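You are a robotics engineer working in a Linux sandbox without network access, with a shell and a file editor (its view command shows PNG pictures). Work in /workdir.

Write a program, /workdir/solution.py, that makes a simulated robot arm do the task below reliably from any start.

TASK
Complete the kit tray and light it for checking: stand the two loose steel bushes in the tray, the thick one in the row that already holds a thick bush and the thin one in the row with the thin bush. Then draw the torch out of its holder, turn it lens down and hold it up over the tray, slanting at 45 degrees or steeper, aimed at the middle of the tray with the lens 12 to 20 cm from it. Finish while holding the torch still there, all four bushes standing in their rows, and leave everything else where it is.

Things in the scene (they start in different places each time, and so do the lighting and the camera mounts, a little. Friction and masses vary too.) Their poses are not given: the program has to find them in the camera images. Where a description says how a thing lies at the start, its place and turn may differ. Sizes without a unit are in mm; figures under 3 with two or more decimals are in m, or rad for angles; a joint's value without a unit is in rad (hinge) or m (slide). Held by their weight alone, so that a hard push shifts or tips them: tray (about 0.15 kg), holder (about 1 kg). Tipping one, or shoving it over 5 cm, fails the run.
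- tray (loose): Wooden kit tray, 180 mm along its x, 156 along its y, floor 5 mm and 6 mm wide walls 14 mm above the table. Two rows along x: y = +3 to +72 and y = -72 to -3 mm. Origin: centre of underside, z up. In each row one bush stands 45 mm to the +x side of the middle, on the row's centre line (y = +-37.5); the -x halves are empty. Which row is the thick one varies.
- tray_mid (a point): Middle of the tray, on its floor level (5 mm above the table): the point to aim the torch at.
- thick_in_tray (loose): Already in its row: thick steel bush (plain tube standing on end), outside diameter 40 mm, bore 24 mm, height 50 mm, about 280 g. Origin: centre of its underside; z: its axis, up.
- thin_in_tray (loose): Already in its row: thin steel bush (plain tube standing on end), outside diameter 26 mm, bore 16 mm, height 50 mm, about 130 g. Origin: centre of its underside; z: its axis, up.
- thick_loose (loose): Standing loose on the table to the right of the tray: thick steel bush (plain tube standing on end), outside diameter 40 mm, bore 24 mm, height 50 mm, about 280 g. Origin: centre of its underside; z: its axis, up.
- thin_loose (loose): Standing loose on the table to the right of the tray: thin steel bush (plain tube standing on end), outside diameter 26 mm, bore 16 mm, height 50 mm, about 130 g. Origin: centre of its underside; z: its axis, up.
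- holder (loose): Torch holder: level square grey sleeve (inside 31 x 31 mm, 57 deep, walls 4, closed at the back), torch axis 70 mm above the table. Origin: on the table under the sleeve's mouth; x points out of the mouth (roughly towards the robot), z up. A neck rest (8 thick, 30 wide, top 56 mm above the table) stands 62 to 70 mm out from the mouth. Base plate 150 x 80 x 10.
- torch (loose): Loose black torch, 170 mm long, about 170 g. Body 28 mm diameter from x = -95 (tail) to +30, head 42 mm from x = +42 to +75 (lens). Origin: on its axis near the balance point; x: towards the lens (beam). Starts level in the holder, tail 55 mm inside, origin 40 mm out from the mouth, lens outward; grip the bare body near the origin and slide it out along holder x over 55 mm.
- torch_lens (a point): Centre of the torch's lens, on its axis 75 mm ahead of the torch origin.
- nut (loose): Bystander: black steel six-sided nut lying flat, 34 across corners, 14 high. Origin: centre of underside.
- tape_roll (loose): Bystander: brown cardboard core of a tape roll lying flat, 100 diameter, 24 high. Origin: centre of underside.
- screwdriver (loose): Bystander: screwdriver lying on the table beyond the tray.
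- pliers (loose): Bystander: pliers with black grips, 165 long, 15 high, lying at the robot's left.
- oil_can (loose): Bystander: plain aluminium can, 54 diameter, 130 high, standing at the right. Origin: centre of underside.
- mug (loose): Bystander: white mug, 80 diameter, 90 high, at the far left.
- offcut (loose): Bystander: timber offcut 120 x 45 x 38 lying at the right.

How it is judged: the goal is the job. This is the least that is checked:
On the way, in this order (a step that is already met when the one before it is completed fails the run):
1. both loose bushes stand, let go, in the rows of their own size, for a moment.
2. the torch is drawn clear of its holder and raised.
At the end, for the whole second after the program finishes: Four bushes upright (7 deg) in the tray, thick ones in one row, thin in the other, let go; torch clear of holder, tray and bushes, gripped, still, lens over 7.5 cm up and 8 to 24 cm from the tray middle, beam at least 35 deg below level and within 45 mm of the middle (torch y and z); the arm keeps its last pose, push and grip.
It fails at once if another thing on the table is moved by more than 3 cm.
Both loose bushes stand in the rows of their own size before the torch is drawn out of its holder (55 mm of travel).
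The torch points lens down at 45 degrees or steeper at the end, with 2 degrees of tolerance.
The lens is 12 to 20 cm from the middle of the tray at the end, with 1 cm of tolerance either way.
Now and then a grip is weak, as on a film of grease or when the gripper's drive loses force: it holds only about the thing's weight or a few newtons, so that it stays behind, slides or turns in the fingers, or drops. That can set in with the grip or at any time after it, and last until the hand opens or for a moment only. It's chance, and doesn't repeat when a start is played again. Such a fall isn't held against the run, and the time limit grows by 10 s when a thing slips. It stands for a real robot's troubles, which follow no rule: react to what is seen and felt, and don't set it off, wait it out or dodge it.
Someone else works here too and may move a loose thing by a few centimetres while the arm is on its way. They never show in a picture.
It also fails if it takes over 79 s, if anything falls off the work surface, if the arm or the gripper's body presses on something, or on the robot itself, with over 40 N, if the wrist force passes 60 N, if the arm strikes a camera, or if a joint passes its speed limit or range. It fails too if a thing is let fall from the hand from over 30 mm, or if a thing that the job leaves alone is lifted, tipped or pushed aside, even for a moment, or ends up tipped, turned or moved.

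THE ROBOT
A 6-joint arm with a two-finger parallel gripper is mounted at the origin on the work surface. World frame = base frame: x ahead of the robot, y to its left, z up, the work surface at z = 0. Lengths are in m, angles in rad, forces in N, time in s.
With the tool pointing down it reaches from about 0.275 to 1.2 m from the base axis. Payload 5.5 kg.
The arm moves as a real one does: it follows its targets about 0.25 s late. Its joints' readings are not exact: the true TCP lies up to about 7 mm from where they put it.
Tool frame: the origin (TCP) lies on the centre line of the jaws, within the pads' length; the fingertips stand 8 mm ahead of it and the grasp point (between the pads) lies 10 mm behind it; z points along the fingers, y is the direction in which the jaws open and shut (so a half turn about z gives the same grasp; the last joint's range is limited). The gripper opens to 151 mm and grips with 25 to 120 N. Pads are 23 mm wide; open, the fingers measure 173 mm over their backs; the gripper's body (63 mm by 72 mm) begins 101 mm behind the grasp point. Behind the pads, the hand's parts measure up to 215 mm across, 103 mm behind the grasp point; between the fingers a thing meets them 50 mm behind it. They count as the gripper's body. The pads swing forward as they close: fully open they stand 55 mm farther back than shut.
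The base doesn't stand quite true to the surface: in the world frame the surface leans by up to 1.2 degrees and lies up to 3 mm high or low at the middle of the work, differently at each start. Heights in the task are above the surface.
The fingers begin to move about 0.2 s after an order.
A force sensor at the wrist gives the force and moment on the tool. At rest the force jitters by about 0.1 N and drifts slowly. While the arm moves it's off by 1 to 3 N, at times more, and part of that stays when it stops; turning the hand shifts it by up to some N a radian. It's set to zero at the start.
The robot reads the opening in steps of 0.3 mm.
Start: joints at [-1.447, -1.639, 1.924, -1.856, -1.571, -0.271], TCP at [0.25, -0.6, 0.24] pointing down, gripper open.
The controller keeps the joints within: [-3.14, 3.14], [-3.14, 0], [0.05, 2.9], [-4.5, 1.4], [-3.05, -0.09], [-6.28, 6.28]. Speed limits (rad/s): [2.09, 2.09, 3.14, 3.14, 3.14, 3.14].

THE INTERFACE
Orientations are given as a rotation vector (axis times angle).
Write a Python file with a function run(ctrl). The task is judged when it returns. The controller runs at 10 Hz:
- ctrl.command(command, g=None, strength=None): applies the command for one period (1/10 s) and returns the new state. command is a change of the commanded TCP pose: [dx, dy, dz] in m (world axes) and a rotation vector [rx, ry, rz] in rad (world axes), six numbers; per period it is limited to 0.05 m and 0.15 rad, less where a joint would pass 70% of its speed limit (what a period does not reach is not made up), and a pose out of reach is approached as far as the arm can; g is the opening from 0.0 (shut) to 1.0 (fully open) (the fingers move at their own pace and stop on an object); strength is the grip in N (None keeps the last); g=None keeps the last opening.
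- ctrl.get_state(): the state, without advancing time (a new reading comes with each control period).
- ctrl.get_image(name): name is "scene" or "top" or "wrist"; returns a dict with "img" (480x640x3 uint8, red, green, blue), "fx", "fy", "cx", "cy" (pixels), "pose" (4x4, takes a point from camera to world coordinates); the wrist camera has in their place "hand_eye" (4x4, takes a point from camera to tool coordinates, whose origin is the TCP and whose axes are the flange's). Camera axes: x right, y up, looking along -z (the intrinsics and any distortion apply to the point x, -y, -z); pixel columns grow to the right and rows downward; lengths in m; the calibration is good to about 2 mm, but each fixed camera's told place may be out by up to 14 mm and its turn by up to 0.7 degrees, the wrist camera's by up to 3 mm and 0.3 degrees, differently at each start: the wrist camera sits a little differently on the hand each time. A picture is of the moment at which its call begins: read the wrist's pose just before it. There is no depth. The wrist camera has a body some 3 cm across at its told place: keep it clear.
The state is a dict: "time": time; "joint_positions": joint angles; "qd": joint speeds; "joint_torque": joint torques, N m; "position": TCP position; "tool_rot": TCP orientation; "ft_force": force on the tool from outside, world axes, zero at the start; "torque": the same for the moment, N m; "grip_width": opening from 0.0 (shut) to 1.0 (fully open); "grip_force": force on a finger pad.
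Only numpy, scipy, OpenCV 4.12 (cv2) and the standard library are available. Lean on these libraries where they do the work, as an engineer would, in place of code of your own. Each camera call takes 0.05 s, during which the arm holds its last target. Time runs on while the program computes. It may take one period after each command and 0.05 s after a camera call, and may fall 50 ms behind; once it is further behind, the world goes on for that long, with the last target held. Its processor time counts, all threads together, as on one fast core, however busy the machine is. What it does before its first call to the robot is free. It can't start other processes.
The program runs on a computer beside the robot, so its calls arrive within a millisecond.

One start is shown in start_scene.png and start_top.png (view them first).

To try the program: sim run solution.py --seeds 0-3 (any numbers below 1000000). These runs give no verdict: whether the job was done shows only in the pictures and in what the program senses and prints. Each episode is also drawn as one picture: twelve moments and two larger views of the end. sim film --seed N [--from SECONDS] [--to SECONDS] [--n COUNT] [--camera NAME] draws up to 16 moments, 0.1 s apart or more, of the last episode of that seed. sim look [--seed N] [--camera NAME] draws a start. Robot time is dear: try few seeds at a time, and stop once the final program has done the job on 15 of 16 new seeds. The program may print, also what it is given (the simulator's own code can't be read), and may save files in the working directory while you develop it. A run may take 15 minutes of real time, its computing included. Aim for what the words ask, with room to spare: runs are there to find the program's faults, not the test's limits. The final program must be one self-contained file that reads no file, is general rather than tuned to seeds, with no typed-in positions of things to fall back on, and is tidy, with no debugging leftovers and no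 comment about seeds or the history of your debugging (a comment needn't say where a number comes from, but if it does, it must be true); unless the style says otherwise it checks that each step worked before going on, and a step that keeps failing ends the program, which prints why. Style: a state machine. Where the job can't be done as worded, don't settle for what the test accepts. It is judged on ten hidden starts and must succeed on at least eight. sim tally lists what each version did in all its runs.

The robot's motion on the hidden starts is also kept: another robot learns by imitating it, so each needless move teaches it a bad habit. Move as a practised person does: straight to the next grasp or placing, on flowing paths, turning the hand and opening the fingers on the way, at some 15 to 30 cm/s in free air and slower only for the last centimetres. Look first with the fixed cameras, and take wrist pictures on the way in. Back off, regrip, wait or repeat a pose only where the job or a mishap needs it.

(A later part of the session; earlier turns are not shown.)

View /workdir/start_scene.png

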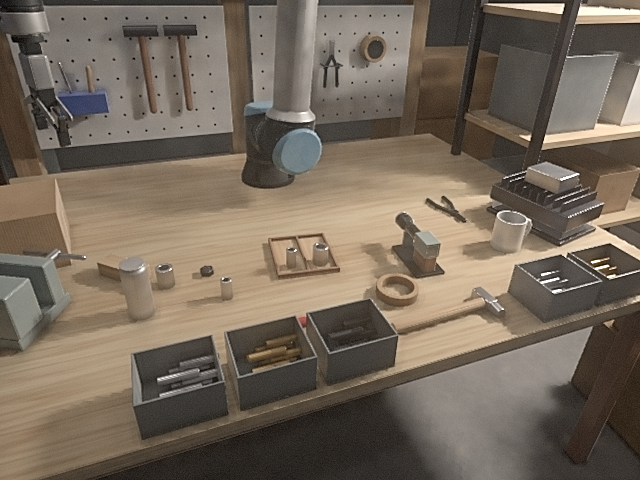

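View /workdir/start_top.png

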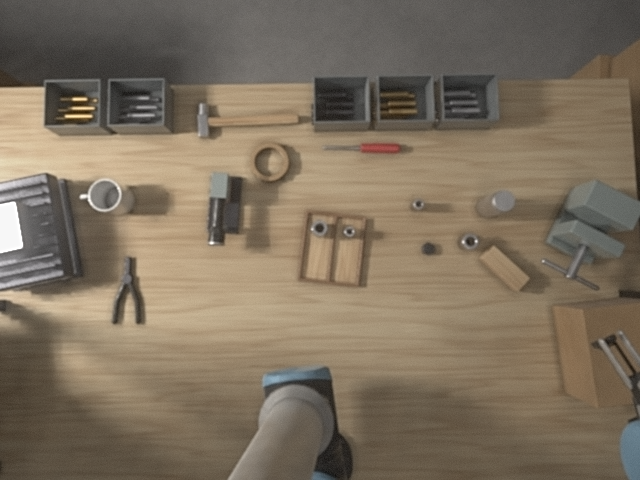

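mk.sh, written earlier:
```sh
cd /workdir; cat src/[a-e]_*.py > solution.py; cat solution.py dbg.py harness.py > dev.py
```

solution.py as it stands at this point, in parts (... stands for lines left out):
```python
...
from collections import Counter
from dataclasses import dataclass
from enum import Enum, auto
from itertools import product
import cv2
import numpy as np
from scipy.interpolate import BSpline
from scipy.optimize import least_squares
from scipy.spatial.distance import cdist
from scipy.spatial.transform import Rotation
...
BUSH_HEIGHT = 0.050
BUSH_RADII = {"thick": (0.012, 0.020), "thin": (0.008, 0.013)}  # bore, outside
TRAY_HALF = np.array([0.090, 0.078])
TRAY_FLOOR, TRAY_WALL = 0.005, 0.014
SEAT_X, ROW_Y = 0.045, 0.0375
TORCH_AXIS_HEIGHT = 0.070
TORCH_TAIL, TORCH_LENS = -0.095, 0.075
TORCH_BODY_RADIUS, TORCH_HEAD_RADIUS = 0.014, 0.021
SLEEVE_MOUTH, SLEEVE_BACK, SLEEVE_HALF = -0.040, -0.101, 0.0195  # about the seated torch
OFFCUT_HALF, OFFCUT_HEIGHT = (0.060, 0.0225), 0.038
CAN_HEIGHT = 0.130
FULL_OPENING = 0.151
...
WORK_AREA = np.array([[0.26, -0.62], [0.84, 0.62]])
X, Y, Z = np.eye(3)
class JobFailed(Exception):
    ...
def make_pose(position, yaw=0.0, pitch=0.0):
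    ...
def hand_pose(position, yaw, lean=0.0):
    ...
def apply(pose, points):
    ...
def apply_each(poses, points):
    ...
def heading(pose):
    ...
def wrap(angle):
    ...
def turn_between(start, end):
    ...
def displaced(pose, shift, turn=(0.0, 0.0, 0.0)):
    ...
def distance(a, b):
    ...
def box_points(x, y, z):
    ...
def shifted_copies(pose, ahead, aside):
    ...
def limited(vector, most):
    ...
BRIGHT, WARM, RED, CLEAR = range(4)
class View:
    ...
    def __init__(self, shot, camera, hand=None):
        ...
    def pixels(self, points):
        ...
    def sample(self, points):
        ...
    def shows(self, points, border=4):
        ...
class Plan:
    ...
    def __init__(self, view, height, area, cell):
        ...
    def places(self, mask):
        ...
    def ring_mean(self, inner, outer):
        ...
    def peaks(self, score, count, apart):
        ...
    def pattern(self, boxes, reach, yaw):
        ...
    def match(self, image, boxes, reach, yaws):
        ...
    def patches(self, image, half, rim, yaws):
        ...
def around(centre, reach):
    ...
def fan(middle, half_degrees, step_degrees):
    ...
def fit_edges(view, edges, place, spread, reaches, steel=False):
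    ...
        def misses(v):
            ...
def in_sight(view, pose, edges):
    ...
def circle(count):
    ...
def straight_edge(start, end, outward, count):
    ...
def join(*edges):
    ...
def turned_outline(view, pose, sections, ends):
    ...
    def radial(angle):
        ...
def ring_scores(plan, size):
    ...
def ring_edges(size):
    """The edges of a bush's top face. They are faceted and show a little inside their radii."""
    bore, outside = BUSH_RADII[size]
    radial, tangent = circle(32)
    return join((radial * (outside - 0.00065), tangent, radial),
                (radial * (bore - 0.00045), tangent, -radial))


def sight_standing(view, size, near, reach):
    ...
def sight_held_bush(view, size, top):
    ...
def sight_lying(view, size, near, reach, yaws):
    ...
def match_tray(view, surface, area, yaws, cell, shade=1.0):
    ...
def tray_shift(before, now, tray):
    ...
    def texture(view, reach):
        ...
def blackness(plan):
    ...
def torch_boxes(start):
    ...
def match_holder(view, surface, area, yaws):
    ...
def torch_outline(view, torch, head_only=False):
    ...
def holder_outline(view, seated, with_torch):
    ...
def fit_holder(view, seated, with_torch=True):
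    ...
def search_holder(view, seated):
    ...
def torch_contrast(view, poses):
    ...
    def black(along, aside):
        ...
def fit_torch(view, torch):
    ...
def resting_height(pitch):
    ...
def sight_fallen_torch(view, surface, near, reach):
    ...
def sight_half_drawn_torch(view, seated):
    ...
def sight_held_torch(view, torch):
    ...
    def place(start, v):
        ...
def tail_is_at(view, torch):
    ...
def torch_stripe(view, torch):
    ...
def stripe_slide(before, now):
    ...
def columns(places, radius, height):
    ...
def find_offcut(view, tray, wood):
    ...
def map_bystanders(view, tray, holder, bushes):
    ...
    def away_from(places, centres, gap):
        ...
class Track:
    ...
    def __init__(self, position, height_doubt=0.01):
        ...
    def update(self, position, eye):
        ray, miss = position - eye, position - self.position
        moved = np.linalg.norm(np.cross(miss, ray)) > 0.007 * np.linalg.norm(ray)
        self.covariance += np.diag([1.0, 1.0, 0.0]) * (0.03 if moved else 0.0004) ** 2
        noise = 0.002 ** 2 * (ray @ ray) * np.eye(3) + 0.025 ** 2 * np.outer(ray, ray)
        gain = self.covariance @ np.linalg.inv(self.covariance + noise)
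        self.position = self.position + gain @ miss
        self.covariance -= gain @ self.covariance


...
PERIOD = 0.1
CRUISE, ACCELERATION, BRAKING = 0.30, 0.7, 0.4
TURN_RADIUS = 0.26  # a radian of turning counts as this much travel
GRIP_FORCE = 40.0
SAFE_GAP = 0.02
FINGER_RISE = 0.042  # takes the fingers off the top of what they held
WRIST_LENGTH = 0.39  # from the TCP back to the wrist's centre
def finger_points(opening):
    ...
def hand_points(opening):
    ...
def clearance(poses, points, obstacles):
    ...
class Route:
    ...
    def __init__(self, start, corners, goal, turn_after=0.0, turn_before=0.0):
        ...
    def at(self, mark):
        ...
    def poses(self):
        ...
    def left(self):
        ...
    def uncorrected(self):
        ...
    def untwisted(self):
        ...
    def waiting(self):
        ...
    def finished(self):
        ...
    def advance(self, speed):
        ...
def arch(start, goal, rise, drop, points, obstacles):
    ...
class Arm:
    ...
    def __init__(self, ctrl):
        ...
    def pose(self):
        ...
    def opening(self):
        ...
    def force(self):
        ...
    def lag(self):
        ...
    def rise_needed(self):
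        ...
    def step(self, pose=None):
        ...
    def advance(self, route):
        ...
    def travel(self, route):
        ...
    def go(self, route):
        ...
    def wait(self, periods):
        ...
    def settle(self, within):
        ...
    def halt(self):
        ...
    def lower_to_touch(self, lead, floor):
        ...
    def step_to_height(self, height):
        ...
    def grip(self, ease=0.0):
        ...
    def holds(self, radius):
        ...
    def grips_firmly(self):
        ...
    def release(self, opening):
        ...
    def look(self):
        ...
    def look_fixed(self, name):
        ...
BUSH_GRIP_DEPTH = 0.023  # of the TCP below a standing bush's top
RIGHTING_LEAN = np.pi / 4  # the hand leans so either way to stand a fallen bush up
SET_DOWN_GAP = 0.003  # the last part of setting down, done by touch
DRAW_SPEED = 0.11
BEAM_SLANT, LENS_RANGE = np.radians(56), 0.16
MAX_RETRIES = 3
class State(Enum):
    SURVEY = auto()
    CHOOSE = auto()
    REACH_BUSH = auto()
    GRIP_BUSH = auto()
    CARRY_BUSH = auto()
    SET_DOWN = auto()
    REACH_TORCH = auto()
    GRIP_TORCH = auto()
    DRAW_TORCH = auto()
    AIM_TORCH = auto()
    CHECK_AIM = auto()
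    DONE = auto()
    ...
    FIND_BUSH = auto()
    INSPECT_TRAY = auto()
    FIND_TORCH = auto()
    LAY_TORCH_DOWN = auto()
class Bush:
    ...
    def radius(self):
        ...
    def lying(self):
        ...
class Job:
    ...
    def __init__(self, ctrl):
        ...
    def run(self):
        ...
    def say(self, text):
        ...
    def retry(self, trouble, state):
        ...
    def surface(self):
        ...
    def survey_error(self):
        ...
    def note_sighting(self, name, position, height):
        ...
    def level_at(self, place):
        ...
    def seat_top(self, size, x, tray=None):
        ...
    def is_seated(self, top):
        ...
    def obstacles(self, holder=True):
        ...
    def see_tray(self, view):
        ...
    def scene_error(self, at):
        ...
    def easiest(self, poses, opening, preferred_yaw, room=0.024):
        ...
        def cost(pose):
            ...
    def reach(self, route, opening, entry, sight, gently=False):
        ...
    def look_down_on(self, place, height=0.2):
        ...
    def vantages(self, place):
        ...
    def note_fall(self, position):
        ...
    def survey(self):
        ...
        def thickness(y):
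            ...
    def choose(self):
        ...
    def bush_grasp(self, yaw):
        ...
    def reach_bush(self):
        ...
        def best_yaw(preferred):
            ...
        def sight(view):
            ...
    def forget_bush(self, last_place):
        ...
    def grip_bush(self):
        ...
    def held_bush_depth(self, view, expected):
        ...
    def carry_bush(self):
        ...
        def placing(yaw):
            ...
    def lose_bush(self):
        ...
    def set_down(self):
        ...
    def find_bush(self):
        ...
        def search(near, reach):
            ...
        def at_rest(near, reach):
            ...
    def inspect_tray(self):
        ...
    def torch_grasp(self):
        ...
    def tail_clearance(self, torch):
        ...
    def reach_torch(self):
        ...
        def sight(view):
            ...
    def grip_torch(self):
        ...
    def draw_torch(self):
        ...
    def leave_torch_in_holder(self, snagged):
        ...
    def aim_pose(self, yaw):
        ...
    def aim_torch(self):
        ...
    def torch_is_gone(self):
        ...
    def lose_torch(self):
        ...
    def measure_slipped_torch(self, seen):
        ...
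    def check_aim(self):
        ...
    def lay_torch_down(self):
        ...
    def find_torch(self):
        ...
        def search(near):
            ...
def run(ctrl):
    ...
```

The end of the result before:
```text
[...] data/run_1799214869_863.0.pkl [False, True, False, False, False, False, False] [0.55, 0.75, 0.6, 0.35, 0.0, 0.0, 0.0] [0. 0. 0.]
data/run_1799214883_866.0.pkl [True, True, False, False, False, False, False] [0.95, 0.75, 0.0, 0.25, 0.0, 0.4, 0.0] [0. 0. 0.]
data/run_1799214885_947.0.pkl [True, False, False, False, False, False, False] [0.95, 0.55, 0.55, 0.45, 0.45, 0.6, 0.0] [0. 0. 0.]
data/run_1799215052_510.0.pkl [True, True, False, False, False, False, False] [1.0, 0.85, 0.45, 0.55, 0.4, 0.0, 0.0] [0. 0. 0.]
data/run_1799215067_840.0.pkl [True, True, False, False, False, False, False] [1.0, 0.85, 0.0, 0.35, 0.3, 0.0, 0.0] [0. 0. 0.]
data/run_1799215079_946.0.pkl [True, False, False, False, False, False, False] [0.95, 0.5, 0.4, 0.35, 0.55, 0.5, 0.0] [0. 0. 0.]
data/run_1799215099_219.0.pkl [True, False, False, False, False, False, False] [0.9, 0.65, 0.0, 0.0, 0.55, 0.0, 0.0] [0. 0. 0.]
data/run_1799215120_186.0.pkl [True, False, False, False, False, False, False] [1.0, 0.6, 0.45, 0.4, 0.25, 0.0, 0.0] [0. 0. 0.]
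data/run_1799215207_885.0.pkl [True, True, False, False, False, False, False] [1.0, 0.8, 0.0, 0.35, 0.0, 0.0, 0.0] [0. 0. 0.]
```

```bash
cd /workdir; python3 - <<'E'
s=open('src/c_things.py').read()
s=s.replace("outside - 0.00065","outside - 0.0005").replace("bore - 0.00045","bore - 0.0004").replace("0.025 ** 2 * np.outer","0.03 ** 2 * np.outer")
open('src/c_things.py','w').write(s)
E
sh mk.sh; cat > inj.py <<'E'

import random as _rd
class Job(Job):
    def __init__(s,c):
        super().__init__(c); s.used=set(); s.now=None; a=s.arm; step=a.step; adv=a.advance; s.loosen=0
        def advance(route):
            for key,(st,size,frac) in enumerate(FAULTS):
                if key not in s.used and st==s.now and size in (None,s.bush and s.bush.size) and route.done>frac*route.length:
                    s.used.add(key); s.loosen=3; s.w=a.opening+0.006; print('      INJECT',st,size,frac)
            adv(route)
        def stp(pose=None):
            keep=a.opening_order
            if s.loosen: a.opening_order=s.w; s.loosen-=1
            step(pose); a.opening_order=keep
        a.step=stp; a.advance=advance
    def say(s,t):
        if t.isupper(): s.now=t
        super().say(t)
    def choose(s):
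        r=super().choose()
        if s.bush and s.bush.lying: print('      lying',s.bush.track.position.round(3),round(np.degrees(s.bush.lying_yaw)))
        if s.torch is not None and not s.torch_seated: print('      torch',s.torch[:3,3].round(3),round(np.degrees(heading(s.torch))),round(-np.degrees(np.arcsin(s.torch[2,0]))))
        return r
E
t(){ (cat solution.py dbg.py; echo "FAULTS=$2"; cat inj.py harness.py) > inj_$1.py; sim run inj_$1.py --seeds $1 | grep -v "GRIP_\|SURVEY\|printed\|^1 run"; }
t 20 '[("CARRY_BUSH","thin",0.35),("AIM_TORCH",None,0.0)]'; t 21 '[("CARRY_BUSH","thin",0.55),("AIM_TORCH",None,0.5)]';t 22 '[("CARRY_BUSH","thick",0.6),("AIM_TORCH",None,0.85)]'
```

```text
seed 20: stopped at 12.60 s: the force at the wrist passed 60 N (12.6 s, 0.51 s of it while the program computed)
  peaks (forces smoothed over 0.04 s; joint_speed as a share of its limit): {'wrist_N': 64.26, 'joint_speed': 0.41}; upsets: ['thick_loose was moved 26 mm at 1.9 s']
      0.0 s  REACH_BUSH
      3.6 s  CARRY_BUSH
          INJECT CARRY_BUSH thin 0.35
      5.4 s  the thin bush slipped out of the fingers
      5.4 s  FIND_BUSH
      7.5 s  INSPECT_TRAY
      9.1 s  2 bushes stand on their seats
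      9.1 s  the tray had to be checked again
          lying [ 0.425 -0.21   0.005] -79
      9.1 s  REACH_BUSH
seed 20 drawn, picture: /workdir/pics/film_29_20.png
seed 21: stopped at 35.02 s: the force at the wrist passed 60 N (35.02 s, 0.78 s of it while the program computed)
  peaks (forces smoothed over 0.04 s; joint_speed as a share of its limit): {'wrist_N': 61.93, 'joint_speed': 0.62}
      0.0 s  REACH_BUSH
      3.7 s  CARRY_BUSH
      5.9 s  SET_DOWN
          contact -1.3 mm from estimate, F 1.3; tray z 5.9; yaw -31
      7.1 s  REACH_BUSH
     10.0 s  CARRY_BUSH
          INJECT CARRY_BUSH thin 0.55
     11.8 s  the thin bush slipped out of the fingers
     11.8 s  FIND_BUSH
     13.7 s  INSPECT_TRAY
     15.0 s  3 bushes stand on their seats
     15.0 s  the tray had to be checked again
          lying [ 0.431 -0.178  0.02 ] 69
     15.0 s  REACH_BUSH
     19.1 s  CARRY_BUSH
     22.4 s  SET_DOWN
          contact 5.0 mm from estimate, F 24.9; tray z 6.1; yaw -14
          lying [ 0.43  -0.181  0.017] 69
     23.0 s  INSPECT_TRAY
     24.7 s  4 bushes stand on their seats
     24.7 s  the tray had to be checked again
     24.7 s  REACH_TORCH
          levels {'thick': 4.8, 'tray': 6.1, 'thin': 5.0, 'holder': 4.0} skew 0.6 width 25.1 [-2.2 -0.4  8.3]
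     27.9 s  DRAW_TORCH
     28.9 s  AIM_TORCH
          INJECT AIM_TORCH None 0.5
     30.8 s  the torch slipped out of the fingers
     30.8 s  FIND_TORCH
          torch [ 0.555  0.095 -0.01 ] -141 -7
     32.6 s  REACH_TORCH
seed 21 drawn, picture: /workdir/pics/film_30_21.png
seed 22: stopped at 16.80 s: the force at the wrist passed 60 N (16.8 s, 0.43 s of it while the program computed)
  peaks (forces smoothed over 0.04 s; joint_speed as a share of its limit): {'wrist_N': 60.06, 'joint_speed': 0.4}
      0.0 s  REACH_BUSH
      3.7 s  CARRY_BUSH
      5.6 s  SET_DOWN
          contact -2.1 mm from estimate, F 10.0; tray z 1.7; yaw 4
      7.0 s  REACH_BUSH
      9.4 s  CARRY_BUSH
          INJECT CARRY_BUSH thick 0.6
     11.0 s  the thick bush slipped out of the fingers
     11.0 s  FIND_BUSH
     13.0 s  INSPECT_TRAY
     13.9 s  3 bushes stand on their seats
     13.9 s  the tray had to be checked again
          lying [ 0.522 -0.115  0.024] -89
     13.9 s  REACH_BUSH
seed 22 drawn, picture: /workdir/pics/film_31_22.png
```

View /workdir/pics/film_31_22.png

View /workdir/pics/film_30_21.png

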